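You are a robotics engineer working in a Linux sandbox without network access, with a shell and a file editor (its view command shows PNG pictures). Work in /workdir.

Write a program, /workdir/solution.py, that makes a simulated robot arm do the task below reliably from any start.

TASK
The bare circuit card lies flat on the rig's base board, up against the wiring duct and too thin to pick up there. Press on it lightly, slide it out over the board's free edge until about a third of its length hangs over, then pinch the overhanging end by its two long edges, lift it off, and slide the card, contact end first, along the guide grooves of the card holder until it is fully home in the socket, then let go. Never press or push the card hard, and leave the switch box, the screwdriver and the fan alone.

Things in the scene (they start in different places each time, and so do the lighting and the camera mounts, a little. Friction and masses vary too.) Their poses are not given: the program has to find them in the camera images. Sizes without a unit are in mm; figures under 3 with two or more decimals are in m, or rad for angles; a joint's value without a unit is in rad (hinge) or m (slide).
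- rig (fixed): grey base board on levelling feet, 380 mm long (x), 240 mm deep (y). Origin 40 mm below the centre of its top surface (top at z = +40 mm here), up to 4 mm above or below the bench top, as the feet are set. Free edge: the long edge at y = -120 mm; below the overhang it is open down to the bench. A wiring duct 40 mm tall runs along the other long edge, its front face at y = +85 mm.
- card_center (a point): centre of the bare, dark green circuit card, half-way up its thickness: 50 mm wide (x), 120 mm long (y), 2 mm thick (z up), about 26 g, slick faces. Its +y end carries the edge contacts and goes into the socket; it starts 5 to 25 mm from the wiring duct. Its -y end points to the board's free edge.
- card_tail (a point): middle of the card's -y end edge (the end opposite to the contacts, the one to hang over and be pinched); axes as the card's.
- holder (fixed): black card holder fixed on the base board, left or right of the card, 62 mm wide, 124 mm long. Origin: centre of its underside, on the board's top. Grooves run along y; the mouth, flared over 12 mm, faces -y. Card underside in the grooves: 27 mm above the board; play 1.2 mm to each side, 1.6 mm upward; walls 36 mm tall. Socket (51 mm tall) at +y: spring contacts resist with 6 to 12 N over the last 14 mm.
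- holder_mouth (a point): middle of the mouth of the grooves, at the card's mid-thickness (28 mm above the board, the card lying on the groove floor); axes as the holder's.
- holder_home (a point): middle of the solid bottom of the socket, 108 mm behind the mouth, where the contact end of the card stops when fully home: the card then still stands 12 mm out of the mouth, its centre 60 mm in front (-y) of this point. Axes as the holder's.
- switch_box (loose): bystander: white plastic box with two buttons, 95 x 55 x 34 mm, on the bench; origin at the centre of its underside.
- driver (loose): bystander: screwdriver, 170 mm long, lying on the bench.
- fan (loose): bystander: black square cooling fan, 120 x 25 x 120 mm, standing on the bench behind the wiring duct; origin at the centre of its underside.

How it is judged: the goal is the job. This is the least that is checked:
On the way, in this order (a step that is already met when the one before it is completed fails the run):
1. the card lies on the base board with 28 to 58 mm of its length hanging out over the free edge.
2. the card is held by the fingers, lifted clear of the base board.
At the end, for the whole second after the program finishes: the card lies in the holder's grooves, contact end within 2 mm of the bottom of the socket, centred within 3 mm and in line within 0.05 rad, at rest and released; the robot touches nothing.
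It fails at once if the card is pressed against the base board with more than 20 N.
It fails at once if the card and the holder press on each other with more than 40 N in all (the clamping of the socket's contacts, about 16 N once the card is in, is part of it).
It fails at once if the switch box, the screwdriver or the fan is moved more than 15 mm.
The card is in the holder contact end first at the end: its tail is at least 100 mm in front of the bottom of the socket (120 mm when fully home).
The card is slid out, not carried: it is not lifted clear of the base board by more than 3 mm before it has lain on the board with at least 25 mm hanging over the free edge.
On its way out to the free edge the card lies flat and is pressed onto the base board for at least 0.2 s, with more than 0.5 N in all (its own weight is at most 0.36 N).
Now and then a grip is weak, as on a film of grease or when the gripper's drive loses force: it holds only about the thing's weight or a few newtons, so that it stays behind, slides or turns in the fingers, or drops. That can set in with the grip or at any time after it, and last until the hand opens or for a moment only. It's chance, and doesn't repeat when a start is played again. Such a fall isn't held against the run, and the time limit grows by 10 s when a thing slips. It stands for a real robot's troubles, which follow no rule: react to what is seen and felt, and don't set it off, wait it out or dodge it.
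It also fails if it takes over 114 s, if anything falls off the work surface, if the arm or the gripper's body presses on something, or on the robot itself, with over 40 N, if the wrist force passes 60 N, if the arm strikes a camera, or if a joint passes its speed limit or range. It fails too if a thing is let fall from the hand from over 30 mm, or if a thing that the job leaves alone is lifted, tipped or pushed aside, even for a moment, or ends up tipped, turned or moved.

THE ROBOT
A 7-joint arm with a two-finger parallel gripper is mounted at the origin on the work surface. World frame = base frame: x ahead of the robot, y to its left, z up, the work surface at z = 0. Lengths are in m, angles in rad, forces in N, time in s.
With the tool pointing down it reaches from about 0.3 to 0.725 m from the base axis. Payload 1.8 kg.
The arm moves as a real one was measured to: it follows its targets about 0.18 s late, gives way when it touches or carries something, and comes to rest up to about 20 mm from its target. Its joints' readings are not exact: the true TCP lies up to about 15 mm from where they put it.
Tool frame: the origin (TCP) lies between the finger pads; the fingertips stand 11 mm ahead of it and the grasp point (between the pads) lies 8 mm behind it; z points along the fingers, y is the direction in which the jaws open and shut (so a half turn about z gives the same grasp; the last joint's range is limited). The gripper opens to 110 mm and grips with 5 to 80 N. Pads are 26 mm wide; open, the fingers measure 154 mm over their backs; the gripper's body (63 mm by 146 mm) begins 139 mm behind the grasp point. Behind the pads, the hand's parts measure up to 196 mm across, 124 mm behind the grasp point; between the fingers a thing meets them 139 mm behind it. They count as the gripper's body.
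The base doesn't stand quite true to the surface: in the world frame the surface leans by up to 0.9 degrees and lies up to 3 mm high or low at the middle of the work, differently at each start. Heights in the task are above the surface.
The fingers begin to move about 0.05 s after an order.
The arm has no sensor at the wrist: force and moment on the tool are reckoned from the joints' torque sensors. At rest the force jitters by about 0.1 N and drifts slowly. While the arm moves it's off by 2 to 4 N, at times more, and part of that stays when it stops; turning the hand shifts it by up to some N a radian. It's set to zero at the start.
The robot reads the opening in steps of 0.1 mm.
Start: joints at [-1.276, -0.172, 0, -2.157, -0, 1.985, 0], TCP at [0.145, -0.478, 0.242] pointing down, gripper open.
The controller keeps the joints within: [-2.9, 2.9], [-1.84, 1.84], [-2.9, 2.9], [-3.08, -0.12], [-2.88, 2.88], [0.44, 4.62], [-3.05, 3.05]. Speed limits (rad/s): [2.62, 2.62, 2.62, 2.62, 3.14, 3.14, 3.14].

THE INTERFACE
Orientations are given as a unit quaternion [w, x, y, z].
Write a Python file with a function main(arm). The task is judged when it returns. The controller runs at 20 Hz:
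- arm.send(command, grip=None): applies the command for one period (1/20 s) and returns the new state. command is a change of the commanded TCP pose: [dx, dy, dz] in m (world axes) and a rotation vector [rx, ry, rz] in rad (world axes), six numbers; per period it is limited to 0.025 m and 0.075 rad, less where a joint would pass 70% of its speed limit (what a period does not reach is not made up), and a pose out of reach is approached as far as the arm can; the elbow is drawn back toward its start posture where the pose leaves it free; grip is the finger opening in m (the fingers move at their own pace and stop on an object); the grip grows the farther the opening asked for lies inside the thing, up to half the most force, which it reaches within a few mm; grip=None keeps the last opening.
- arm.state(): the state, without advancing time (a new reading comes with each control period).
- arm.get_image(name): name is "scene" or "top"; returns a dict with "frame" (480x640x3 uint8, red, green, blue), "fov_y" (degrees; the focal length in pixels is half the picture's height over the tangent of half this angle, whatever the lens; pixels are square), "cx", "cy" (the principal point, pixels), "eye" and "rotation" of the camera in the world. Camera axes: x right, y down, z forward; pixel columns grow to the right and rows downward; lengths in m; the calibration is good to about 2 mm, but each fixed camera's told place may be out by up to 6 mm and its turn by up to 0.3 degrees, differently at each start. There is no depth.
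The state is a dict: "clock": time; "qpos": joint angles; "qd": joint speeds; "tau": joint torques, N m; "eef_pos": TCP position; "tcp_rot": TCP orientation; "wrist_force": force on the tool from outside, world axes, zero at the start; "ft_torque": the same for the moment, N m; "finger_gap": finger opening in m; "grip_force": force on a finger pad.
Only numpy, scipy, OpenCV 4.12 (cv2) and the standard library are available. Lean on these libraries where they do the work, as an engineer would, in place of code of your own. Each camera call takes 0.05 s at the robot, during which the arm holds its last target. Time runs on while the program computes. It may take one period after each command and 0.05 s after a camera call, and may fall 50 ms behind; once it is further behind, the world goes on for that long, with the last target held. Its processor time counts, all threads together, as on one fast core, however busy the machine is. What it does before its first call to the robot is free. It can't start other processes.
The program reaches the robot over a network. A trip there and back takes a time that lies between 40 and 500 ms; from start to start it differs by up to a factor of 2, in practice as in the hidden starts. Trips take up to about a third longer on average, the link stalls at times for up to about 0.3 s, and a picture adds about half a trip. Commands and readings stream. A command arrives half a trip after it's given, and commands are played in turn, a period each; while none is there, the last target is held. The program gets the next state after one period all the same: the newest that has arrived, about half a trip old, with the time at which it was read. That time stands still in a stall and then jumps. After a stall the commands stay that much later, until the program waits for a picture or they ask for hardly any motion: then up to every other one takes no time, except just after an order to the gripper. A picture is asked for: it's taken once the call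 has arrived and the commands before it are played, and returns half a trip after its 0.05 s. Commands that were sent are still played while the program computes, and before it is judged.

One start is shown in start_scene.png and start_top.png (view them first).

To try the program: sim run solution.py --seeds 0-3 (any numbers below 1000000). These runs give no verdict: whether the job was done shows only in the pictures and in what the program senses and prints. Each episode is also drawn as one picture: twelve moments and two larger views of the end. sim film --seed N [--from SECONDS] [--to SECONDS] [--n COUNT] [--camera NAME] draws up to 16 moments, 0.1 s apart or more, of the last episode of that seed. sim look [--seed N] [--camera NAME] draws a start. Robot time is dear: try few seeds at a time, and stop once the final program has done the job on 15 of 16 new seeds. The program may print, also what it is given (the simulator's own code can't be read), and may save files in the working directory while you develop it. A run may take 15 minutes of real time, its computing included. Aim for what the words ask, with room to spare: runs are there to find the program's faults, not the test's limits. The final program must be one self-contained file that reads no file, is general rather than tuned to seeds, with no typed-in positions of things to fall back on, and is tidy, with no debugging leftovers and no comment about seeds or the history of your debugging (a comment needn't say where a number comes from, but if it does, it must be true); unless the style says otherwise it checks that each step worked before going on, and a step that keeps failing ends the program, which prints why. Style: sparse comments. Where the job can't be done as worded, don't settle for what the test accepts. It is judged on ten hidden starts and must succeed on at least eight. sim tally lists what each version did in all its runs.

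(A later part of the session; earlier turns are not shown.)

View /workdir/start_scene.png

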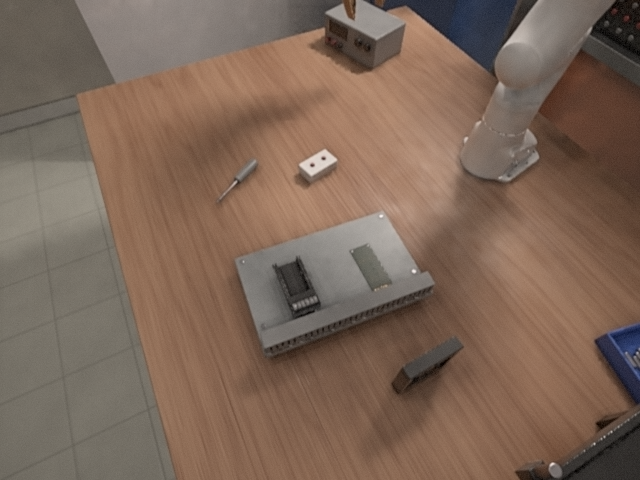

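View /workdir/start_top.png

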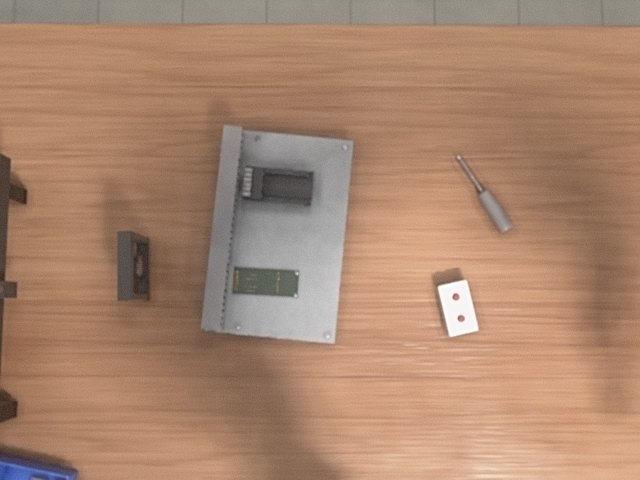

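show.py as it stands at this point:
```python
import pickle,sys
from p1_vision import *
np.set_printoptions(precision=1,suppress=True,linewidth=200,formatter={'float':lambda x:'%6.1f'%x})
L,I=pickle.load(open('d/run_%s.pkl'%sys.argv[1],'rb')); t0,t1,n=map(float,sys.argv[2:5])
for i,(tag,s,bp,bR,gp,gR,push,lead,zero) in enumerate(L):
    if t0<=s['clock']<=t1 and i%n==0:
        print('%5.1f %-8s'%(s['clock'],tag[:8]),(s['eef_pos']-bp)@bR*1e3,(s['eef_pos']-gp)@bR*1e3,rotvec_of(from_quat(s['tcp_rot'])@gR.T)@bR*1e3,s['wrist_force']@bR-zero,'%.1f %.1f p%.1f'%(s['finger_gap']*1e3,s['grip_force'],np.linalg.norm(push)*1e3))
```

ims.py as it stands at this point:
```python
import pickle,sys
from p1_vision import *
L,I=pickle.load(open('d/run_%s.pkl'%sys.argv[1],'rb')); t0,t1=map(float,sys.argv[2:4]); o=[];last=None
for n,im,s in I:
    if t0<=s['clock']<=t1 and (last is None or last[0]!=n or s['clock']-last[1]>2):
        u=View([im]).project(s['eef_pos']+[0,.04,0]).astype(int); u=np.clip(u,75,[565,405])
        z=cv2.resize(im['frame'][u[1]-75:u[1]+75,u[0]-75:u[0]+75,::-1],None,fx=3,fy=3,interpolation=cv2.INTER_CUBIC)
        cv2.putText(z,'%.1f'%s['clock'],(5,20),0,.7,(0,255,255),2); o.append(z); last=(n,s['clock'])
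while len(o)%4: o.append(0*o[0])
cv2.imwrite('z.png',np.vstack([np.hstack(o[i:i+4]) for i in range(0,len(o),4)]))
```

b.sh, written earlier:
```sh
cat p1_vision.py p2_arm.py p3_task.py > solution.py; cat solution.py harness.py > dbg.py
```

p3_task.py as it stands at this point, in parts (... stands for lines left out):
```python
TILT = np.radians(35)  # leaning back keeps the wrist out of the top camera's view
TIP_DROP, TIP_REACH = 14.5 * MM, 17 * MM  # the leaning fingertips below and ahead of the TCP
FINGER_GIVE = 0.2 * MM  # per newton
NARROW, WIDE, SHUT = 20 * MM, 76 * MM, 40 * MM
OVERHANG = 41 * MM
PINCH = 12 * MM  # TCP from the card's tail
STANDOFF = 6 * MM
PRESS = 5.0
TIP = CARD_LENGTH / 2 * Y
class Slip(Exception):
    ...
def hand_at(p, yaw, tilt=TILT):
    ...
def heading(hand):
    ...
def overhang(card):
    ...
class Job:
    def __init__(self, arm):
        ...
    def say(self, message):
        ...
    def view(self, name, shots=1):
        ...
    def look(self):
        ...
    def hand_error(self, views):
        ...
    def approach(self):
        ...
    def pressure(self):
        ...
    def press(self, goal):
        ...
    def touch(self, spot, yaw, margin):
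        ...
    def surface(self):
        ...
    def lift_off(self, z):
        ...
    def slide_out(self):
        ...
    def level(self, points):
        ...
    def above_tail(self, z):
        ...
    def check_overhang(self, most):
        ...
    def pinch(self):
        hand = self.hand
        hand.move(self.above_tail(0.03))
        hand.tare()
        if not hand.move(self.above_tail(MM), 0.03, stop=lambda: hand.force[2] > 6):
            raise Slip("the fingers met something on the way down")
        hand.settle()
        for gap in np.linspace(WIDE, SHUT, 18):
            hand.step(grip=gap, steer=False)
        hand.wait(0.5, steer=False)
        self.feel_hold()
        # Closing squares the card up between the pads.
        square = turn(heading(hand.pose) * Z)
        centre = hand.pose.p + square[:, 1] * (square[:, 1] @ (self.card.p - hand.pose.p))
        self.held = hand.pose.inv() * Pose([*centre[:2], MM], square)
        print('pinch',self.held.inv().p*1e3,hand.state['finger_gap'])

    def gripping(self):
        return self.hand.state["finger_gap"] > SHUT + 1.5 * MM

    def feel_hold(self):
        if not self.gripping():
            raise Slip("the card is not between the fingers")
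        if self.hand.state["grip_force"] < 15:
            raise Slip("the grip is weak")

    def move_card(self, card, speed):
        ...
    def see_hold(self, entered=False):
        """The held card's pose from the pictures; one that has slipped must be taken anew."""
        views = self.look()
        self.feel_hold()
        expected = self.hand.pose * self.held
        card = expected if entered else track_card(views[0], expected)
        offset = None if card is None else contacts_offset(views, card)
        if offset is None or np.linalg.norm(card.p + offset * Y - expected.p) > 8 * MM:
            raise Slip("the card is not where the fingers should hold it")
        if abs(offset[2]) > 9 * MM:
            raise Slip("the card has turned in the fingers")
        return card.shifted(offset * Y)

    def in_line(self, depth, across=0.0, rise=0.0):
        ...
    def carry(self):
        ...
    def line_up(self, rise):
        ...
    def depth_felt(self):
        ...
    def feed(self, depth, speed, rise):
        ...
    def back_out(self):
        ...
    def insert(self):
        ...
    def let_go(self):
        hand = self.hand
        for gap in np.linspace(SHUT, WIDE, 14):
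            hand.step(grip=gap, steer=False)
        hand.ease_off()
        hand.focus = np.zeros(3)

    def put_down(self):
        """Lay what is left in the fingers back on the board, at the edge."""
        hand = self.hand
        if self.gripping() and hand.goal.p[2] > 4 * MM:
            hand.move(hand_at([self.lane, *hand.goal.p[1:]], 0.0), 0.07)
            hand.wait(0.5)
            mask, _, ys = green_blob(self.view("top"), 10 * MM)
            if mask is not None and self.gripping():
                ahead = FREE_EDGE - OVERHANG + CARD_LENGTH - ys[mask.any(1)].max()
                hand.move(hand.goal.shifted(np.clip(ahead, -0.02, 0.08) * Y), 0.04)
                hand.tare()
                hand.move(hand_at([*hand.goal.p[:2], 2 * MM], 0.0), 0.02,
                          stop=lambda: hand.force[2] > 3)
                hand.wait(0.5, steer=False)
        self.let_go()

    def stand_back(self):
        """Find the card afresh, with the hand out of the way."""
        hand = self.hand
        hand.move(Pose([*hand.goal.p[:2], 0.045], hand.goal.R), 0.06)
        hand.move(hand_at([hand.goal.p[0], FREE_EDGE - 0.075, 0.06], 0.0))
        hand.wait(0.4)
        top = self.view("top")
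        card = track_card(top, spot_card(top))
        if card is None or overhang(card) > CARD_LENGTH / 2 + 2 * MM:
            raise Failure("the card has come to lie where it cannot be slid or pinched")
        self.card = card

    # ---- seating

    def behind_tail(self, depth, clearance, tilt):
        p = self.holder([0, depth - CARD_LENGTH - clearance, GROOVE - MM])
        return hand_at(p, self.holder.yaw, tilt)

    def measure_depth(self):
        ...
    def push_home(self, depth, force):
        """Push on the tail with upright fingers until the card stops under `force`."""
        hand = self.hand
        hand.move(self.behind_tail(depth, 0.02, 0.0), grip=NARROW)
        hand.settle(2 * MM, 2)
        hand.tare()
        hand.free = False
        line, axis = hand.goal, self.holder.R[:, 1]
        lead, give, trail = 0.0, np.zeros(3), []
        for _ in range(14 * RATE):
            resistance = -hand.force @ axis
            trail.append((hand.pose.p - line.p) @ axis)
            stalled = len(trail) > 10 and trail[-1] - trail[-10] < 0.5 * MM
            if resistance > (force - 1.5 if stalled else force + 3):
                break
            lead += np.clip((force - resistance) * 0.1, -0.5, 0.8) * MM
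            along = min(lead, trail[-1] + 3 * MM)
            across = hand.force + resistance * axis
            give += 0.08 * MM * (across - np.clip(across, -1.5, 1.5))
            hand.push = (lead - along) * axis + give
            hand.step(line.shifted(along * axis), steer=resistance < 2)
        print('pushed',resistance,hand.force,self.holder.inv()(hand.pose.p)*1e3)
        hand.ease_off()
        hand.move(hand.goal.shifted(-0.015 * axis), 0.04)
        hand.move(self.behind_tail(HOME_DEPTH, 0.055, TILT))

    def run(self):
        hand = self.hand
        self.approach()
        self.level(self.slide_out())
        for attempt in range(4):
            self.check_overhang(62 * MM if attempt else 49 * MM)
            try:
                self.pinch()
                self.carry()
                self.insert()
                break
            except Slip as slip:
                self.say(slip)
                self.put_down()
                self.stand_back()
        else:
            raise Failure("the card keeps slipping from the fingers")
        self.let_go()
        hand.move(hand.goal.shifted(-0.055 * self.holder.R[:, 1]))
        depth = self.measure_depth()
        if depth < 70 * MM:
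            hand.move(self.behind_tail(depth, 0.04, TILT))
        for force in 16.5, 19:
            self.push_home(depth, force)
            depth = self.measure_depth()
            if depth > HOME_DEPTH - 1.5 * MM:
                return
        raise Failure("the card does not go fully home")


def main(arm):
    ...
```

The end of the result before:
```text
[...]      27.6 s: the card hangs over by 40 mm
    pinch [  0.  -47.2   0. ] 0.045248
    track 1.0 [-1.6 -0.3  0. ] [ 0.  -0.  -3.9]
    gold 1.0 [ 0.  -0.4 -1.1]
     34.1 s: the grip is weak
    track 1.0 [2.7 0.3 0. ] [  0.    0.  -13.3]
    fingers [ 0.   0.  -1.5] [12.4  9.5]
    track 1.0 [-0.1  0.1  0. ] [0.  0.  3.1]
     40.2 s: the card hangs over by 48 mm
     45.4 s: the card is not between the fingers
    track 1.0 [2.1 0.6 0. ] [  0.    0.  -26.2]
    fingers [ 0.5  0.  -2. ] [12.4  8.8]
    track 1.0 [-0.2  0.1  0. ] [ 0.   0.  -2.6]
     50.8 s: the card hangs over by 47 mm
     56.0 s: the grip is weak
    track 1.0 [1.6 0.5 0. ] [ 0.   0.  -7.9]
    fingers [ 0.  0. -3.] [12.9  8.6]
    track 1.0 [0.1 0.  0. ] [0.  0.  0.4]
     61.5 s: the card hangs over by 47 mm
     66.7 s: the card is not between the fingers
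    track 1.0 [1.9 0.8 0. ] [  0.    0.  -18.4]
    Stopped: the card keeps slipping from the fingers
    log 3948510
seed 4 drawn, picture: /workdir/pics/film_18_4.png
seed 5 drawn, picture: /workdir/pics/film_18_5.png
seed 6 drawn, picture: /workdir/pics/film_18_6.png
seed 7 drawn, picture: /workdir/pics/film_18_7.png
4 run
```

```bash
cd /workdir; python3 show.py 4566885 27.3 30 2; python3 show.py 4566885 35 40 2; python3 show.py 3948510 33 37 3; python3 ims.py 4566885 25 60
```

View /workdir/z.png

```text
 27.4 pinch    [ -66.4 -146.9    0.5] [  -0.6   -0.8   -0.5] [  -1.7   -1.5    0.8] [  -0.2   -0.2    1.1] 76.0 0.0 p0.0
 27.4 pinch    [ -66.4 -147.0    0.4] [  -0.6   -0.9   -0.6] [  -2.1   -1.4    0.9] [  -0.2   -0.1    1.0] 76.0 0.0 p0.0
 27.6 pinch    [ -66.5 -147.0    0.4] [  -0.6   -0.9   -0.6] [  -2.1   -1.3    1.0] [  -0.1   -0.1    1.1] 76.0 0.0 p0.0
 27.6 pinch    [ -66.5 -147.0    0.4] [  -0.6   -0.9   -0.6] [  -2.1   -1.3    1.0] [  -0.1   -0.1    1.0] 76.0 0.0 p0.0
 27.8 pinch    [ -66.4 -147.0    0.4] [  -0.6   -0.9   -0.6] [  -2.1   -1.3    0.9] [  -0.2   -0.1    1.1] 74.9 0.0 p0.0
 27.9 pinch    [ -66.5 -147.0    0.4] [  -0.6   -0.9   -0.6] [  -2.2   -1.3    0.9] [  -0.2   -0.1    1.0] 71.2 0.0 p0.0
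 27.9 pinch    [ -66.4 -147.0    0.4] [  -0.6   -0.9   -0.6] [  -2.2   -1.4    0.9] [  -0.2   -0.1    1.0] 67.3 0.0 p0.0
 28.1 pinch    [ -66.5 -147.0    0.4] [  -0.6   -0.9   -0.6] [  -2.1   -1.3    0.9] [  -0.2   -0.1    1.0] 62.8 0.0 p0.0
 28.1 pinch    [ -66.4 -147.0    0.4] [  -0.6   -0.9   -0.6] [  -2.2   -1.4    0.9] [  -0.2   -0.1    1.1] 58.6 0.0 p0.0
 28.2 pinch    [ -66.4 -147.0    0.4] [  -0.6   -0.9   -0.6] [  -2.2   -1.4    0.9] [  -0.3   -0.1    1.0] 54.3 0.0 p0.0
 28.4 pinch    [ -66.5 -147.0    0.4] [  -0.6   -0.9   -0.6] [  -2.2   -1.3    0.9] [  -0.2    0.0    1.0] 50.1 0.1 p0.0
 28.4 pinch    [ -66.5 -147.0    0.4] [  -0.6   -0.9   -0.6] [  -2.1   -1.4    0.9] [  -0.2   -0.0    1.0] 46.4 21.7 p0.0
 28.6 pinch    [ -66.5 -147.0    0.4] [  -0.6   -0.9   -0.6] [  -2.2   -1.3    0.9] [  -0.2   -0.0    1.0] 44.8 40.0 p0.0
 28.6 pinch    [ -66.5 -147.0    0.4] [  -0.6   -0.9   -0.6] [  -2.2   -1.3    0.9] [  -0.0   -0.1    0.8] 47.6 3.2 p0.0
 28.8 pinch    [ -66.5 -147.0    0.4] [  -0.6   -0.9   -0.6] [  -2.2   -1.3    0.9] [  -0.1   -0.1    0.8] 47.9 2.6 p0.0
 28.9 pinch    [ -66.5 -147.0    0.4] [  -0.6   -0.9   -0.6] [  -2.2   -1.3    0.9] [  -0.1   -0.1    0.8] 47.9 2.6 p0.0
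 28.9 let_go   [ -66.5 -147.0    0.4] [  -0.6   -0.9   -0.6] [  -2.2   -1.4    1.0] [  -0.1   -0.1    0.8] 47.9 2.6 p0.0
 29.1 let_go   [ -66.5 -147.0    0.4] [  -0.6   -0.9   -0.6] [  -2.2   -1.3    0.9] [  -0.1   -0.2    0.8] 47.9 2.6 p0.0
 29.1 let_go   [ -66.4 -147.0    0.4] [  -0.6   -0.9   -0.6] [  -2.2   -1.4    0.9] [  -0.2   -0.3    0.7] 45.9 8.7 p0.0
 29.2 let_go   [ -66.5 -147.0    0.4] [  -0.6   -0.9   -0.6] [  -2.2   -1.3    0.9] [  -0.2   -0.2    0.8] 46.9 4.5 p0.0
 29.3 let_go   [ -66.5 -147.0    0.4] [  -0.6   -0.9   -0.6] [  -2.2   -1.3    0.9] [  -0.3   -0.2    0.8] 51.0 0.0 p0.0
 29.4 let_go   [ -66.5 -147.0    0.4] [  -0.6   -0.9   -0.6] [  -2.2   -1.3    0.9] [  -0.2   -0.2    0.8] 57.2 0.0 p0.0
 29.6 let_go   [ -66.5 -147.0    0.4] [  -0.6   -0.9   -0.6] [  -2.2   -1.3    0.9] [  -0.2   -0.2    0.8] 62.8 0.0 p0.0
 29.6 let_go   [ -66.5 -147.0    0.4] [  -0.6   -0.9   -0.6] [  -2.2   -1.3    0.9] [  -0.2   -0.2    0.8] 68.3 0.0 p0.0
 29.8 let_go   [ -66.5 -147.0    0.4] [  -0.6   -0.9   -0.6] [  -2.2   -1.3    0.9] [  -0.0   -0.2    0.8] 73.9 0.0 p0.0
 29.9 stand_ba [ -66.5 -147.0    0.4] [  -0.6   -0.9   -2.5] [  -2.2   -1.3    0.9] [  -0.1   -0.3    0.8] 75.7 0.0 p0.0
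 29.9 stand_ba [ -66.4 -147.0    0.4] [  -0.6   -0.9   -7.9] [  -2.2   -1.4    0.9] [  -0.1   -0.1    0.7] 75.9 0.0 p0.0
 35.1 pinch    [ -67.3 -147.8   13.2] [  -0.3   -1.3   12.0] [  -1.5   -1.1    1.4] [  -1.3   -0.6    0.0] 76.0 0.0 p0.0
 35.2 pinch    [ -67.5 -148.1    8.7] [  -0.5   -1.6    7.7] [  -0.9   -0.6    1.2] [  -1.2   -0.2   -0.3] 76.0 0.0 p0.0
 35.3 pinch    [ -67.9 -148.3    4.6] [  -0.9   -1.8    3.6] [  -0.4    0.2    1.1] [  -1.1   -0.0   -0.9] 76.0 0.0 p0.0
 35.4 pinch    [ -68.3 -148.5    1.5] [  -1.2   -2.0    0.5] [  -0.1    1.1    1.1] [  -1.5    0.4   -1.1] 76.0 0.0 p0.0
 35.5 pinch    [ -68.5 -148.5    0.4] [  -1.4   -2.1   -0.6] [   0.0    1.7    1.1] [  -1.0    0.7   -1.2] 76.0 0.0 p0.0
 35.6 pinch    [ -68.4 -148.6    0.3] [  -1.4   -2.1   -0.7] [  -0.1    1.7    1.0] [  -1.0    0.6   -1.2] 76.0 0.0 p0.0
 35.7 pinch    [ -68.4 -148.5    0.3] [  -1.4   -2.0   -0.7] [  -0.1    1.7    1.1] [  -1.0    0.4   -1.0] 76.0 0.0 p0.0
 35.8 pinch    [ -68.3 -148.5    0.4] [  -1.3   -2.0   -0.6] [  -0.2    1.5    1.2] [  -1.0    0.5   -1.0] 76.0 0.0 p0.0
 35.9 pinch    [ -68.2 -148.5    0.4] [  -1.2   -2.1   -0.6] [  -0.3    1.3    1.2] [  -1.0    0.5   -1.0] 76.0 0.0 p0.0
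 36.0 pinch    [ -68.1 -148.6    0.5] [  -1.1   -2.1   -0.5] [  -0.3    1.1    1.2] [  -1.1    0.6   -1.0] 76.0 0.0 p0.0
 36.1 pinch    [ -68.1 -148.6    0.5] [  -1.1   -2.1   -0.5] [  -0.3    1.1    1.1] [  -1.1    0.6   -1.0] 76.0 0.0 p0.0
 36.2 pinch    [ -68.0 -148.6    0.5] [  -1.0   -2.2   -0.5] [  -0.4    1.0    1.1] [  -1.1    0.6   -1.1] 76.0 0.0 p0.0
 36.3 pinch    [ -68.0 -148.6    0.6] [  -1.0   -2.2   -0.4] [  -0.4    0.9    1.2] [  -1.2    0.6   -1.2] 76.0 0.0 p0.0
 36.4 pinch    [ -67.9 -148.6    0.6] [  -0.9   -2.2   -0.4] [  -0.4    0.8    1.2] [  -1.2    0.5   -1.2] 76.0 0.0 p0.0
 36.5 pinch    [ -67.9 -148.7    0.6] [  -0.8   -2.2   -0.4] [  -0.5    0.7    1.2] [  -1.3    0.6   -1.1] 76.0 0.0 p0.0
 36.6 pinch    [ -67.8 -148.7    0.7] [  -0.8   -2.2   -0.3] [  -0.5    0.6    1.2] [  -1.2    0.6   -1.2] 76.0 0.0 p0.0
 36.7 pinch    [ -67.8 -148.7    0.7] [  -0.8   -2.2   -0.3] [  -0.5    0.6    1.2] [  -1.1    0.5   -1.1] 76.0 0.0 p0.0
 36.8 pinch    [ -67.7 -148.7    0.7] [  -0.7   -2.2   -0.3] [  -0.6    0.5    1.2] [  -0.9    0.5   -1.2] 76.0 0.0 p0.0
 36.9 pinch    [ -67.7 -148.7    0.7] [  -0.7   -2.2   -0.3] [  -0.6    0.4    1.3] [  -1.1    0.5   -1.4] 76.0 0.0 p0.0
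 37.0 pinch    [ -67.6 -148.6    0.8] [  -0.6   -2.1   -0.2] [  -0.5    0.3    1.5] [  -1.1    0.5   -1.3] 76.0 0.0 p0.0
 37.1 pinch    [ -67.6 -148.5    0.8] [  -0.6   -2.0   -0.2] [  -0.5    0.2    1.7] [  -1.1    0.5   -1.3] 76.0 0.0 p0.0
 37.2 pinch    [ -67.5 -148.3    0.8] [  -0.5   -1.9   -0.2] [  -0.5    0.1    1.9] [  -1.2    0.5   -1.4] 76.0 0.0 p0.0
 37.3 pinch    [ -67.5 -148.2    0.9] [  -0.5   -1.7   -0.1] [  -0.4   -0.0    2.1] [  -1.1    0.4   -1.6] 76.0 0.0 p0.0
 37.4 pinch    [ -67.4 -148.1    0.9] [  -0.4   -1.6   -0.1] [  -0.4   -0.1    2.3] [  -1.0    0.2   -1.7] 76.0 0.0 p0.0
 37.5 pinch    [ -67.4 -148.0    0.9] [  -0.4   -1.6   -0.1] [  -0.4   -0.2    2.5] [  -1.0    0.1   -1.6] 76.0 0.0 p0.0
 37.6 pinch    [ -67.4 -147.9    1.0] [  -0.3   -1.5   -0.0] [  -0.3   -0.2    2.6] [  -1.2    0.1   -1.6] 76.0 0.0 p0.0
 37.7 pinch    [ -67.3 -147.9    1.0] [  -0.3   -1.4   -0.0] [  -0.3   -0.3    2.8] [  -1.2    0.1   -1.6] 76.0 0.0 p0.0
 37.8 pinch    [ -67.3 -147.8    1.0] [  -0.3   -1.3    0.0] [  -0.3   -0.4    2.9] [  -1.3   -0.0   -1.7] 76.0 0.0 p0.0
 37.9 pinch    [ -67.3 -147.7    1.0] [  -0.2   -1.2    0.0] [  -0.3   -0.4    3.1] [  -1.2   -0.0   -1.6] 76.0 0.0 p0.0
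 38.0 pinch    [ -67.2 -147.6    1.1] [  -0.2   -1.2    0.1] [  -0.3   -0.5    3.2] [  -1.1   -0.0   -1.6] 73.1 0.0 p0.0
 38.1 pinch    [ -67.2 -147.5    1.1] [  -0.2   -1.1    0.1] [  -0.2   -0.5    3.3] [  -1.0   -0.0   -1.6] 69.1 0.0 p0.0
 38.2 pinch    [ -67.2 -147.5    1.1] [  -0.2   -1.1    0.1] [  -0.2   -0.5    3.4] [  -0.9    0.0   -1.8] 65.0 0.0 p0.0
 38.3 pinch    [ -67.2 -147.5    1.1] [  -0.2   -1.0    0.1] [  -0.2   -0.5    3.5] [  -1.0   -0.1   -1.9] 60.7 0.0 p0.0
 38.4 pinch    [ -67.2 -147.4    1.1] [  -0.2   -1.0    0.1] [  -0.2   -0.5    3.5] [  -1.1   -0.1   -1.7] 56.4 0.0 p0.0
 38.5 pinch    [ -67.2 -147.4    1.1] [  -0.2   -0.9    0.1] [  -0.1   -0.6    3.6] [  -1.1   -0.1   -1.6] 52.2 0.0 p0.0
 38.6 pinch    [ -67.2 -147.4    1.1] [  -0.2   -0.9    0.1] [  -0.1   -0.6    3.6] [  -1.1   -0.0   -1.6] 47.9 2.6 p0.0
 38.7 pinch    [ -67.2 -147.4    1.1] [  -0.2   -0.9    0.1] [  -0.1   -0.6    3.7] [  -1.3   -0.1   -1.7] 43.9 13.5 p0.0
 38.8 pinch    [ -67.2 -147.4    1.1] [  -0.2   -0.9    0.1] [  -0.1   -0.6    3.7] [  -1.2   -0.0   -1.6] 41.0 20.3 p0.0
 38.9 pinch    [ -67.2 -147.4    1.1] [  -0.2   -0.9    0.1] [  -0.1   -0.6    3.7] [  -1.2   -0.2   -1.6] 40.5 20.7 p0.0
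 39.0 pinch    [ -67.2 -147.3    1.1] [  -0.2   -0.9    0.1] [  -0.1   -0.6    3.7] [  -1.3   -0.0   -1.6] 40.5 20.8 p0.0
 39.1 let_go   [ -67.2 -147.3    1.1] [  -0.2   -0.9    0.1] [  -0.1   -0.6    3.7] [  -1.3   -0.1   -1.7] 40.4 20.8 p0.0
 39.2 let_go   [ -67.2 -147.3    1.1] [  -0.2   -0.9    0.1] [  -0.1   -0.6    3.8] [  -1.3   -0.1   -1.7] 40.4 20.8 p0.0
 39.3 let_go   [ -67.2 -147.3    1.1] [  -0.2   -0.8    0.1] [  -0.1   -0.6    3.8] [  -1.3   -0.1   -1.7] 40.4 20.8 p0.0
 39.4 let_go   [ -67.2 -147.3    1.1] [  -0.2   -0.8    0.1] [  -0.1   -0.6    3.8] [  -1.3   -0.1   -1.8] 44.0 10.7 p0.0
 39.5 let_go   [ -67.2 -147.2    1.1] [  -0.2   -0.8    0.1] [  -0.1   -0.6    3.9] [  -1.3   -0.0   -1.7] 48.7 1.4 p0.0
 39.6 let_go   [ -67.2 -147.1    1.1] [  -0.2   -0.7    0.1] [  -0.0   -0.6    4.0] [  -1.4   -0.1   -1.6] 54.5 0.0 p0.0
 39.7 let_go   [ -67.2 -147.1    1.1] [  -0.2   -0.6    0.1] [  -0.0   -0.6    4.2] [  -1.6   -0.3   -1.6] 60.0 0.0 p0.0
 39.8 let_go   [ -67.2 -147.0    1.2] [  -0.1   -0.5    0.2] [   0.0   -0.7    4.3] [  -1.6   -0.2   -1.6] 65.6 0.0 p0.0
 39.9 let_go   [ -67.2 -147.0    1.1] [  -0.1   -0.5    0.1] [   0.1   -0.7    4.4] [  -1.5   -0.3   -1.6] 71.1 0.0 p0.0
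 40.0 stand_ba [ -67.2 -147.0    1.2] [  -0.1   -0.5   -0.3] [   0.1   -0.7    4.3] [  -1.5   -0.2   -1.5] 75.3 0.0 p0.0
 33.8 carry    [  89.3 -148.3   29.4] [  -1.5    0.2    0.3] [  -2.4    7.2   -0.3] [   0.8    0.7    0.6] 45.2 40.0 p0.0
 34.0 carry    [  89.3 -148.3   29.4] [   4.5    1.1    0.3] [  -2.2    7.6    0.6] [   0.8    0.6    0.5] 45.2 40.0 p0.0
 34.1 carry    [  89.3 -148.3   29.4] [  15.0    2.8    0.3] [  -1.9    8.2    2.4] [   0.9    0.6    0.7] 44.5 16.0 p0.0
 34.2 put_down [  89.3 -148.6   29.1] [  14.3    3.2    0.0] [  -2.1    7.0    2.7] [   0.8    0.5    1.1] 41.0 21.4 p0.0
 34.4 put_down [  85.2 -150.0   26.9] [  -3.1    1.9   -2.2] [  -1.6    5.3    0.0] [   1.1    0.7    0.5] 40.5 22.0 p0.0
 34.5 put_down [  77.4 -151.8   25.7] [ -12.2    0.0   -3.4] [   0.4    5.4   -0.5] [   0.6   -0.0   -0.0] 40.5 22.0 p0.0
 34.7 put_down [  76.3 -152.9   27.3] [ -13.3   -1.1   -1.8] [  -0.9    3.9   -0.7] [   0.8    0.5   -0.5] 40.5 22.0 p0.0
 34.8 put_down [  80.7 -153.0   30.3] [  -8.9   -1.2    1.2] [  -0.8   -3.8   -0.1] [  -0.9    0.1    0.2] 40.5 22.0 p0.0
 35.4 let_go   [  89.1 -152.4   28.4] [  -0.5   -0.6   -0.7] [   4.2    0.2    2.2] [  -0.5   -1.8    0.2] 40.5 22.0 p0.0
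 35.5 let_go   [  89.3 -152.4   28.8] [  -0.3   -0.6   -0.3] [   4.2    0.1    2.2] [  -0.3   -1.6    0.3] 40.5 22.0 p0.0
 35.7 let_go   [  89.5 -152.5   28.9] [  -0.2   -0.6   -0.2] [   4.2   -0.0    2.1] [  -0.4   -1.6    0.2] 41.6 16.8 p0.0
 35.9 let_go   [  89.4 -152.5   28.9] [  -0.2   -0.7   -0.2] [   3.9    0.1    2.2] [  -0.4   -1.6    0.1] 48.7 1.1 p0.0
 36.0 let_go   [  89.5 -152.5   29.0] [  -0.2   -0.7   -0.1] [   3.9    0.1    2.2] [  -0.4   -1.6    0.2] 56.2 0.0 p0.0
 36.1 let_go   [  89.6 -152.5   29.1] [  -0.0   -0.7    0.0] [   4.0   -0.0    2.1] [  -0.4   -1.6    0.3] 63.5 0.0 p0.0
 36.3 stand_ba [  89.6 -152.5   29.2] [  -0.0   -0.7   -1.0] [   3.9   -0.0    2.1] [  -0.4   -1.6    0.3] 71.8 0.0 p0.0
 36.5 stand_ba [  89.6 -152.6   29.1] [  -0.1   -0.8  -11.9] [   3.7    0.1    2.1] [  -0.5   -1.6    0.3] 75.8 0.0 p0.0
 36.6 stand_ba [  89.6 -152.6   29.1] [  -0.1    0.1  -16.2] [   3.6    0.2    2.1] [  -0.4   -1.6    0.3] 76.0 0.0 p0.0
 36.8 stand_ba [  89.8 -152.7   30.0] [   0.1   11.8  -19.4] [   3.3    0.5    0.5] [  -0.1   -2.0   -0.3] 76.0 0.0 p0.0
 36.9 stand_ba [  89.1 -151.5   36.9] [  -0.6   30.9  -18.7] [   4.7    2.4    0.9] [  -1.3   -1.5    0.0] 76.0 0.0 p0.0
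```

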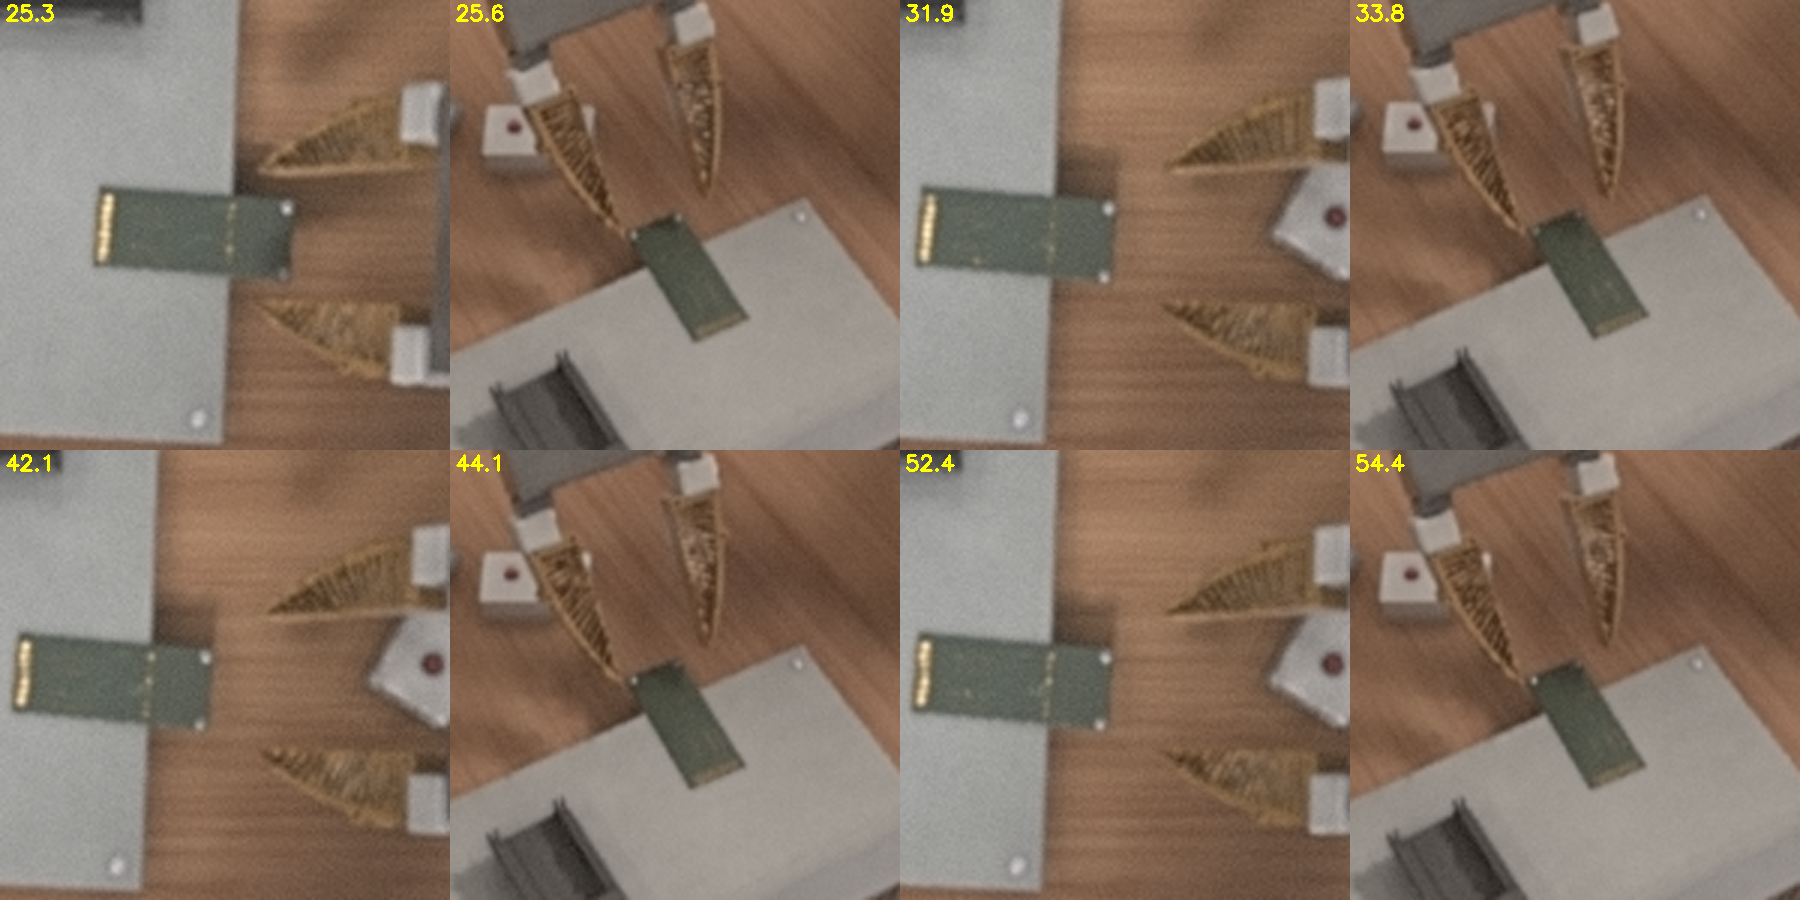

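```bash
cd /workdir; cat > grips.py <<'E'
import pickle,sys
for k in sys.argv[1:]:
    L,I=pickle.load(open('d/run_%s.pkl'%k,'rb')); print(k); last=None; line=''
    for l in L:
        s=l[1]; g,f=s['finger_gap']*1e3,s['grip_force']
        if 25<g<51 and (f>.3):
            if last is None: line='%.1f:'%s['clock']
            if last is None or abs(g-last[0])>.3 or abs(f-last[1])>2: line+=' %s%.1f/%.0f'%('' if last is None or s['clock']-last[2]<.3 else '[%.1f]'%s['clock'],g,f); last=(g,f,s['clock'])
        elif last: print(line); last=None
E
python3 grips.py 4566885 3948510 4168295 4184310 4127276; sim film --seed 7 --from 33.6 --to 36.6 --n 16 --camera scene
```

```text
4566885
28.4: 48.3/2 46.4/22 44.8/40 43.7/9 47.6/3 47.9/3 [29.1]45.9/9 45.4/9 46.9/4 49.3/1
38.6: 47.9/3 46.6/7 43.9/14 42.0/19 41.0/20 40.7/21 [39.3]41.6/16 44.0/11 46.5/5 48.7/1
48.9: 48.0/3 46.3/8 43.9/14 42.0/20 41.0/21 40.7/21 [49.7]41.9/17 44.0/11 46.5/6 49.2/1
58.8: 48.3/2 46.3/8 44.2/13 42.2/19 44.6/7 48.0/2 [59.6]47.5/4 49.2/1
3948510
31.3: 49.6/1 47.7/6 45.4/40 [34.1]44.5/16 41.7/20 41.0/21 40.7/22 [35.7]41.6/17 43.7/11 46.1/6 48.7/1
45.0: 48.6/2 47.7/3 45.4/10 43.5/15 41.6/21 40.9/22 40.5/22 [45.7]42.2/16 44.6/10 47.0/5
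55.6: 47.5/4 45.0/12 43.7/15 46.9/4 48.6/2 49.2/1 [56.4]47.7/4
66.3: 49.1/1 47.5/4 45.5/10 43.6/15 41.6/21 40.9/22 40.5/22 [67.0]41.0/18 42.8/13 45.1/8 47.7/3
4168295
30.3: 49.8/0 47.7/6 46.7/18 44.9/40 [47.8]45.7/30 47.0/15 49.6/1
4184310
29.7: 49.6/0 47.6/8 45.8/32 45.1/40 [47.3]45.9/30 47.5/9 49.6/0
4127276
20.7: 49.5/1 47.6/7 45.8/28 44.9/40 [36.7]45.8/28 47.3/12 48.8/1
picture: /workdir/pics/part_0_7.png
```

View /workdir/pics/part_0_7.png

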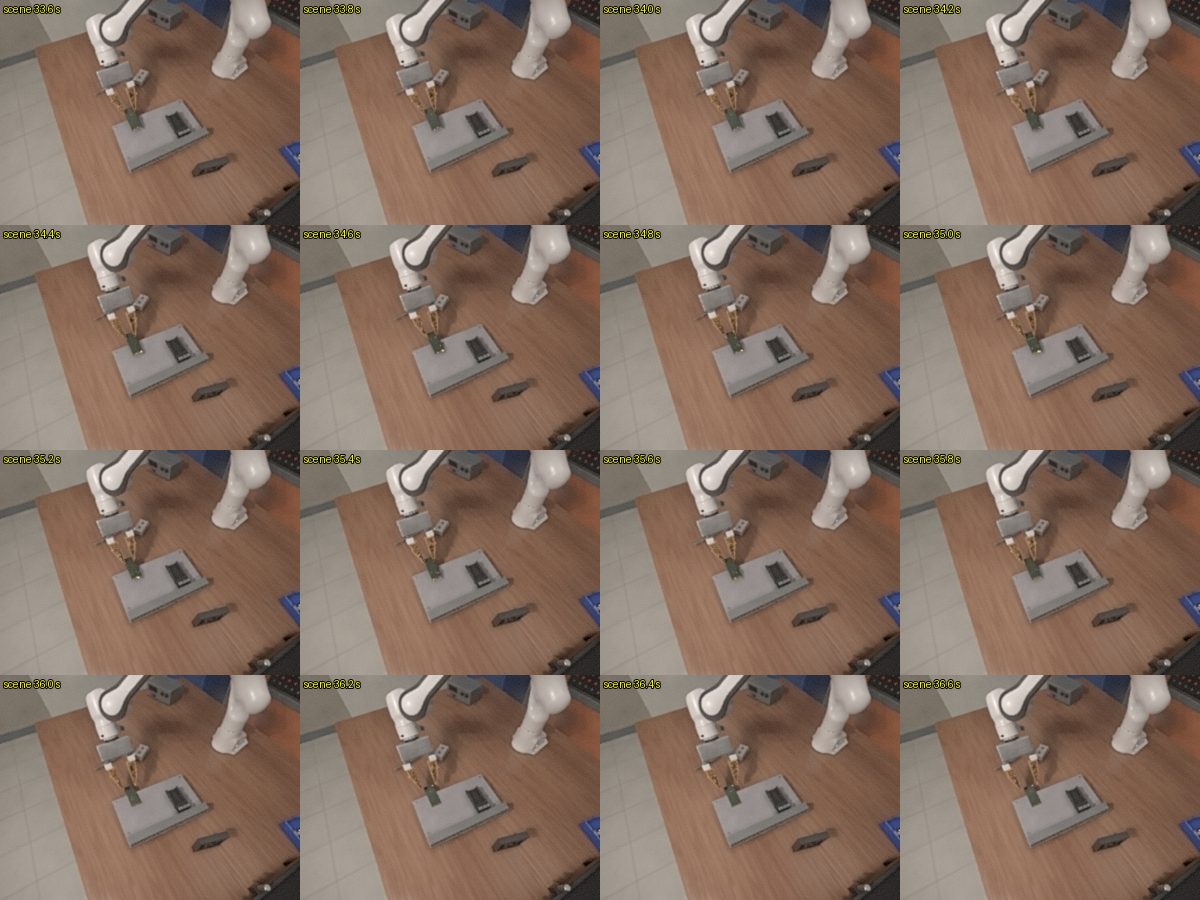

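```bash
cd /workdir; python3 - <<'E'
s=open('p3_task.py').read()
s=s.replace('''        for gap in np.linspace(WIDE, SHUT, 18):
            hand.step(grip=gap, steer=False)
        hand.wait(0.5, steer=False)
        self.feel_hold()
''','''        for gap in np.linspace(WIDE, SHUT, 14):
            hand.step(grip=gap, steer=False)
        hand.wait(0.5, steer=False)
        self.feel_hold()
''')
s=s.replace('return self.hand.state["finger_gap"] > SHUT + 1.5 * MM','return self.hand.state["grip_force"] > 0.2').replace('["grip_force"] < 15','["grip_force"] < 10')
s=s.replace('''        self.feel_hold()
        expected = self''','''        if not entered:
            self.feel_hold()
        expected = self''')
s=s.replace('''        if offset is None or np.linalg.norm(card.p + offset * Y - expected.p) > 8 * MM:''','''        if offset is None or np.linalg.norm(card.p + offset * Y - expected.p) > 9 * MM:''')
s=s.replace('''        hand.move(self.above_tail(0.03))
''','''        hand.move(self.above_tail(hand.goal.p[2]))
''')
a=s.index('    def put_down'); b=s.index('    def stand_back')
s=s[:a]+'''    def put_down(self):
        """Lay what is left in the fingers back on the board, at the edge."""
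        hand = self.hand
        if self.gripping() and hand.goal.p[2] > 4 * MM:
            clear = self.holder.p[0] + np.copysign(0.085, self.lane - self.holder.p[0])
            if abs(hand.goal.p[0] - self.holder.p[0]) < 0.085:
                hand.move(Pose([clear, *hand.goal.p[1:]], hand.goal.R), 0.06)
            hand.move(hand_at([hand.goal.p[0], FREE_EDGE - OVERHANG + PINCH, hand.goal.p[2]], 0.0), 0.04)
            hand.wait(0.4)
            mask, _, ys = green_blob(self.view("top"), 10 * MM)
            if mask is not None and self.gripping():
                ahead = FREE_EDGE - OVERHANG + CARD_LENGTH - 3 * MM - ys[mask.any(1)].max()
                hand.move(hand.goal.shifted(np.clip(ahead, -0.005, 0.05) * Y), 0.04)
                hand.tare()
                hand.move(hand_at([*hand.goal.p[:2], 2 * MM], 0.0), 0.025,
                          stop=lambda: hand.force[2] > 3)
                hand.wait(0.4, steer=False)
        self.let_go()

'''+s[b:]
s=s.replace('''        if card is None or overhang(card) > CARD_LENGTH / 2 + 2 * MM:
            raise Failure("the card has come to lie where it cannot be slid or pinched")
        self.card = card
''','''        if card is None or overhang(card) > CARD_LENGTH / 2 + 2 * MM:
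            raise Failure("the card has come to lie where it cannot be slid or pinched")
        self.card = card

    def in_holder(self):
        across, depth, _ = self.holder.inv()(self.card(TIP))
        return abs(across) < 12 * MM and depth > 10 * MM
''')
a=s.index('    def run(self)'); b=s.index('        for force in 16.5')
s=s[:a]+'''    def pick_and_insert(self):
        hand = self.hand
        for attempt in range(6):
            self.check_overhang(62 * MM if attempt else 49 * MM)
            try:
                self.pinch()
                self.carry()
                self.insert()
                self.let_go()
                hand.move(hand.goal.shifted(-0.055 * self.holder.R[:, 1]))
                return
            except Slip as slip:
                self.say(slip)
                lifted = hand.goal.p[2] > 4 * MM
                self.put_down()
                if lifted:
                    self.stand_back()
                    if self.in_holder():
                        return
        raise Failure("the card keeps slipping from the fingers")

    def run(self):
        self.approach()
        self.level(self.slide_out())
        self.pick_and_insert()
        depth = self.measure_depth()
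'''+s[b:]
s=s.replace('''        p = self.holder([0, depth - CARD_LENGTH - clearance, GROOVE - MM])
''','''        droop = np.interp(depth, [25 * MM, 60 * MM], [7 * MM, MM])
        p = self.holder([0, depth - CARD_LENGTH - clearance, GROOVE - droop])
''').replace('''        hand.move(self.behind_tail(depth, 0.02, 0.0), grip=NARROW)
''','''        if self.holder.inv()(hand.goal.p)[1] > depth - CARD_LENGTH - 0.03:
            hand.move(self.behind_tail(depth, 0.035, TILT))
        hand.move(self.behind_tail(depth, 0.02, 0.0), grip=NARROW)
''')
open('p3_task.py','w').write(s)
E
sh b.sh; sim run dbg.py --seeds 6-11 | grep -v -e '^    track' -e '^     \[' -e drawn
```

```text
seed 6: ran (60.57 s, 0.2 s of it while the program computed)
  peaks (forces smoothed over 0.04 s; joint_speed as a share of its limit): {'wrist_N': 16.74, 'joint_speed': 0.24}
  printed:
    holder 0.7926582098007202 0.09200077900641646 -0.05899999999999997 0.04999999999999996 0.810126582278481
    card [-69.   12.8   1. ] -0.020367905657088764 holder [ 90.5 -60.    0. ] 0.04527007522750406
    fingers [-9.5  5.5 -2. ] [10.8  9.6]
    level [[-67.8  32.   -0.8]
    fingers [3.5 1.5 0. ] [ 9.8 10.3]
     25.5 s: the card hangs over by 38 mm
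    pinch [ -0.  -48.9   0.4] 0.0448
    gold 1.0 [ 0.  -0.3 -0.8]
    gold 1.0 [ 0.  -1.2  1.2]
    miss [ 1.1  0.5 -0.5] [ 2.8 -3.8 -3.4]
    fed 0.029194725199558492 [ 0.   0.  -0.5] [ 0.2 -1.1 -0.9] [ 0.5 29.2 27.9]
    gold 1.0 [0.  0.1 0.5]
    fed 0.08196392757849279 [ 0.   0.  -0.7] [ 0.4 -0.8 -1.6] [ 1.8 82.  26.9]
     45.3 s: the card is 82.4 mm into the holder
    pushed 15.065339548340997 [  0.3 -15.1   0.7] [ -0.7 -19.2  26.9]
     59.1 s: the card is 107.8 mm into the holder
    The card is home.
    log 4566885
seed 7: ran (68.25 s, 0.17 s of it while the program computed)
  peaks (forces smoothed over 0.04 s; joint_speed as a share of its limit): {'wrist_N': 15.11, 'joint_speed': 0.36}
  printed:
    holder 0.5953861474990845 -0.09599999999999992 -0.04499999999999996 -0.07500000000000001 0.8607594936708861
    card [89.6  8.5  1. ] 0.03757860163478669 holder [-89.4 -46.1   0. ] -0.02086583308922552
    fingers [-7.5  6.5 -4. ] [10.6  7.7]
    level [[ 87.5  25.7  -1.1]
    fingers [ 2. -1. -3.] [12.8  9. ]
     27.4 s: the card hangs over by 41 mm
    pinch [ -0.  -46.9   0.8] 0.045248
    gold 1.0 [ 0.  -0.3  0.1]
    gold 1.0 [ 0.  -0.5 -0.9]
    miss [ 1.6 -2.7 -0.7] [-5.9  0.6 -0.8]
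    gold 1.0 [ 0.  -0.5 -0.6]
    miss [-0.  -0.2 -0.1] [-4.4 -1.5 -0.6]
    fed 0.031689157461946726 [ 0.   0.  -0.1] [ 0.4 -0.2 -0.8] [-0.4 31.7 29.4]
    gold 1.0 [ 0.  -0.4 -0.9]
    fed 0.08038102559428639 [ 0.4  0.  -0.1] [ 0.5 -0.3  1.3] [-0.  80.4 28.4]
     53.8 s: the card is 78.8 mm into the holder
    pushed 15.033402107014844 [ -0.7 -15.    1.5] [  0.  -16.8  27.5]
     66.8 s: the card is 107.9 mm into the holder
    The card is home.
    log 3948510
seed 8: ran (85.88 s, 0.41 s of it while the program computed)
  peaks (forces smoothed over 0.04 s; joint_speed as a share of its limit): {'wrist_N': 22.67, 'joint_speed': 0.23}
  printed:
    holder 0.8027139902114868 0.06920099879945349 -0.052999999999999964 -0.05000000000000002 0.8481012658227848
    card [-72.8   9.8   1. ] -0.010166736235073396 holder [ 71.4 -53.1   0. ] -0.02467253255569902
    fingers [-6.  10.   3.5] [2.7 5.9]
    fingers [ -1.5 -16.  -15.5] [3.7 4.5]
    level [[-72.9  28.1 -14.8]
    fingers [ -7.5  -9.5 -30.5] [1.2 8.9]
     28.4 s: the card hangs over by 40 mm
    pinch [  0.  -51.4   3. ] 0.044912
    gold 1.0 [ 0.  -0.1 -1.1]
    gold 1.0 [ 0.  -0.6  6. ]
    miss [ 1.1 -1.3  0.6] [ 3.   1.4 -1.4]
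     43.2 s: the card sticks
    gold 1.0 [ 0.  -1.   6.3]
    miss [-0.6 -1.3 -3.5] [-2.6 -0.3  6.9]
    gold 1.0 [ 0.  -1.1  6.7]
    miss [-0.7  0.3 -0.7] [-1.3 -3.   6.1]
    fed 0.03084581169619983 [0.5 0.  0. ] [ 1.1 -1.1 -0.5] [ 0.1 30.8 30.3]
    gold 1.0 [ 0.  -0.5  4.8]
    fed 0.08503779797408148 [0.5 0.  0. ] [ 0.7 -3.1 -0.4] [-0.7 85.  29.4]
     60.1 s: the card is 84.5 mm into the holder
    pushed 15.078390696706013 [ -0.4 -15.1   1. ] [ -2.  -54.1  28.6]
     71.6 s: the card is 93.1 mm into the holder
    pushed 17.537284247368696 [  0.  -17.5   1. ] [  1.1 -52.4  30.2]
     84.4 s: the card is 92.0 mm into the holder
    Stopped: the card does not go fully home
    log 4448582
seed 9: ran (84.19 s, 0.31 s of it while the program computed)
  peaks (forces smoothed over 0.04 s; joint_speed as a share of its limit): {'wrist_N': 14.24, 'joint_speed': 0.25}
  printed:
    holder 0.7084468603134155 0.06712783196761221 -0.052999999999999964 -0.05000000000000002 0.8987341772151899
    card [-76.9  16.9   1. ] 0.05045605305561643 holder [ 68.4 -53.2   0. ] -0.043227468845010664
    fingers [ 1.5 10.  -3.5] [17.7 17.1]
    level [[-78.7  35.6   2.2]
    fingers [2.5 1.  3. ] [15.3 15.1]
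     25.2 s: the card hangs over by 40 mm
    pinch [ -0.  -48.4   0.4] 0.0448
    gold 1.0 [ 0.   0.  -1.8]
    gold 1.0 [  0.   -1.4 -15.1]
     34.5 s: the card has turned in the fingers
    fingers [0.  0.5 4. ] [15.6 14.5]
     44.0 s: the card hangs over by 41 mm
    pinch [  0.  -48.4  -0.6] 0.040432
    gold 1.0 [ 0.  -0.1 -4.2]
    gold 1.0 [ 0.  -1.8 -3.8]
    miss [ 0.2 -0.3 -0. ] [ 2.1 -1.4  7.2]
     54.0 s: the card sticks
    gold 1.0 [ 0.  -1.4 -2.9]
    miss [ 1.   0.2 -2.6] [ 3.5  2.2 -2.4]
    gold 1.0 [ 0.  -0.9 -3.3]
    miss [-0.4  0.5 -0.5] [ 2.   2.2 -3.4]
    fed 0.029428101295050167 [0. 0. 0.] [ 0.6 -1.  -0.1] [-0.7 29.4 30.1]
    gold 1.0 [ 0.  -0.1 -3. ]
    fed 0.08210369538969693 [0. 0. 0.] [ 1.1 -1.4  0.5] [ 0.2 82.1 27.4]
     68.3 s: the card is 81.7 mm into the holder
    pushed 15.029387178641441 [  1.  -15.1  -0.3] [ -0.8 -14.   27.2]
     82.7 s: the card is 107.0 mm into the holder
    The card is home.
    log 4292939
seed 10: ran (64.63 s, 0.25 s of it while the program computed)
  peaks (forces smoothed over 0.04 s; joint_speed as a share of its limit): {'wrist_N': 14.21, 'joint_speed': 0.3}
  printed:
    holder 0.7177188992500305 -0.0799999999999999 -0.055999999999999966 -2.7755575615628914e-17 0.8987341772151899
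    card [81.7 17.4  1. ] 0.03902056621389683 holder [-82.7 -56.    0. ] -0.01678066389707122
    fingers [-7.5  6.  -4. ] [ 9.4 10.2]
    level [[ 79.6  35.2   1. ]
    fingers [2.5 1.  0. ] [10.2  9.3]
     26.2 s: the card hangs over by 41 mm
    pinch [ -0.  -47.3   1.1] 0.045136
    gold 1.0 [ 0.   0.3 -2.1]
    gold 1.0 [ 0.  -1.2 -1.3]
    miss [ 3.1 -1.3 -0.9] [ -5.6  -2.4 -20.8]
    gold 1.0 [ 0.  -1.2 -0.9]
    miss [ 0.6 -0.5  0.2] [ 3.  -1.4 -1.2]
    fed 0.03213320076956459 [0.9 0.  0. ] [ 1.8 -1.6 -1. ] [ 1.  32.1 28.7]
    gold 1.0 [ 0.   0.2 -0.4]
    fed 0.08265912109797478 [ 1.9  0.  -0.2] [ 0.4 -0.  -1.1] [ 1.9 82.7 28.2]
     50.9 s: the card is 82.5 mm into the holder
    pushed 15.059080880721057 [  0.2 -15.1  -1.5] [ -1.9 -19.1  27.5]
     63.2 s: the card is 107.6 mm into the holder
    The card is home.
    log 4559425
seed 11: ran (62.39 s, 0.2 s of it while the program computed)
  peaks (forces smoothed over 0.04 s; joint_speed as a share of its limit): {'wrist_N': 14.34, 'joint_speed': 0.26}
  printed:
    holder 0.7673518061637878 0.09196373705286748 -0.04999999999999996 -2.7755575615628914e-17 0.8734177215189873
    card [-91.   17.2   1. ] -0.04362591111871832 holder [ 93.6 -50.3   0. ] 0.003270078645537082
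    fingers [-13.5  10.    1.5] [4.1 5.9]
    level [[-89.5  36.7   0.9]
    fingers [-0.5 -1.  -0.5] [8.  8.4]
     24.5 s: the card hangs over by 38 mm
    pinch [ -0.  -48.5   0.7] 0.04424
    gold 1.0 [ 0.   0.3 -2.9]
    gold 1.0 [ 0.  -0.6 -0.1]
    miss [0.4 1.4 1.7] [ 7.1 -2.7  9.4]
    gold 1.0 [ 0.  -1.5 -0.9]
    miss [-0.2  0.8  0.5] [ 5.7 -1.3  0.3]
    fed 0.029370677964879036 [0. 0. 0.] [-0.2  0.3  0.7] [-0.2 29.4 27.8]
    gold 1.0 [ 0.  -0.3 -1.2]
    fed 0.08426614244452169 [0. 0. 0.] [ 1.  -0.7  0.8] [ 0.8 84.3 27.4]
     47.0 s: the card is 83.9 mm into the holder
    pushed 15.022202157601328 [  0.5 -15.   -0. ] [ -0.2 -16.6  27.7]
     61.0 s: the card is 107.8 mm into the holder
    The card is home.
    log 4063219
6 run
```

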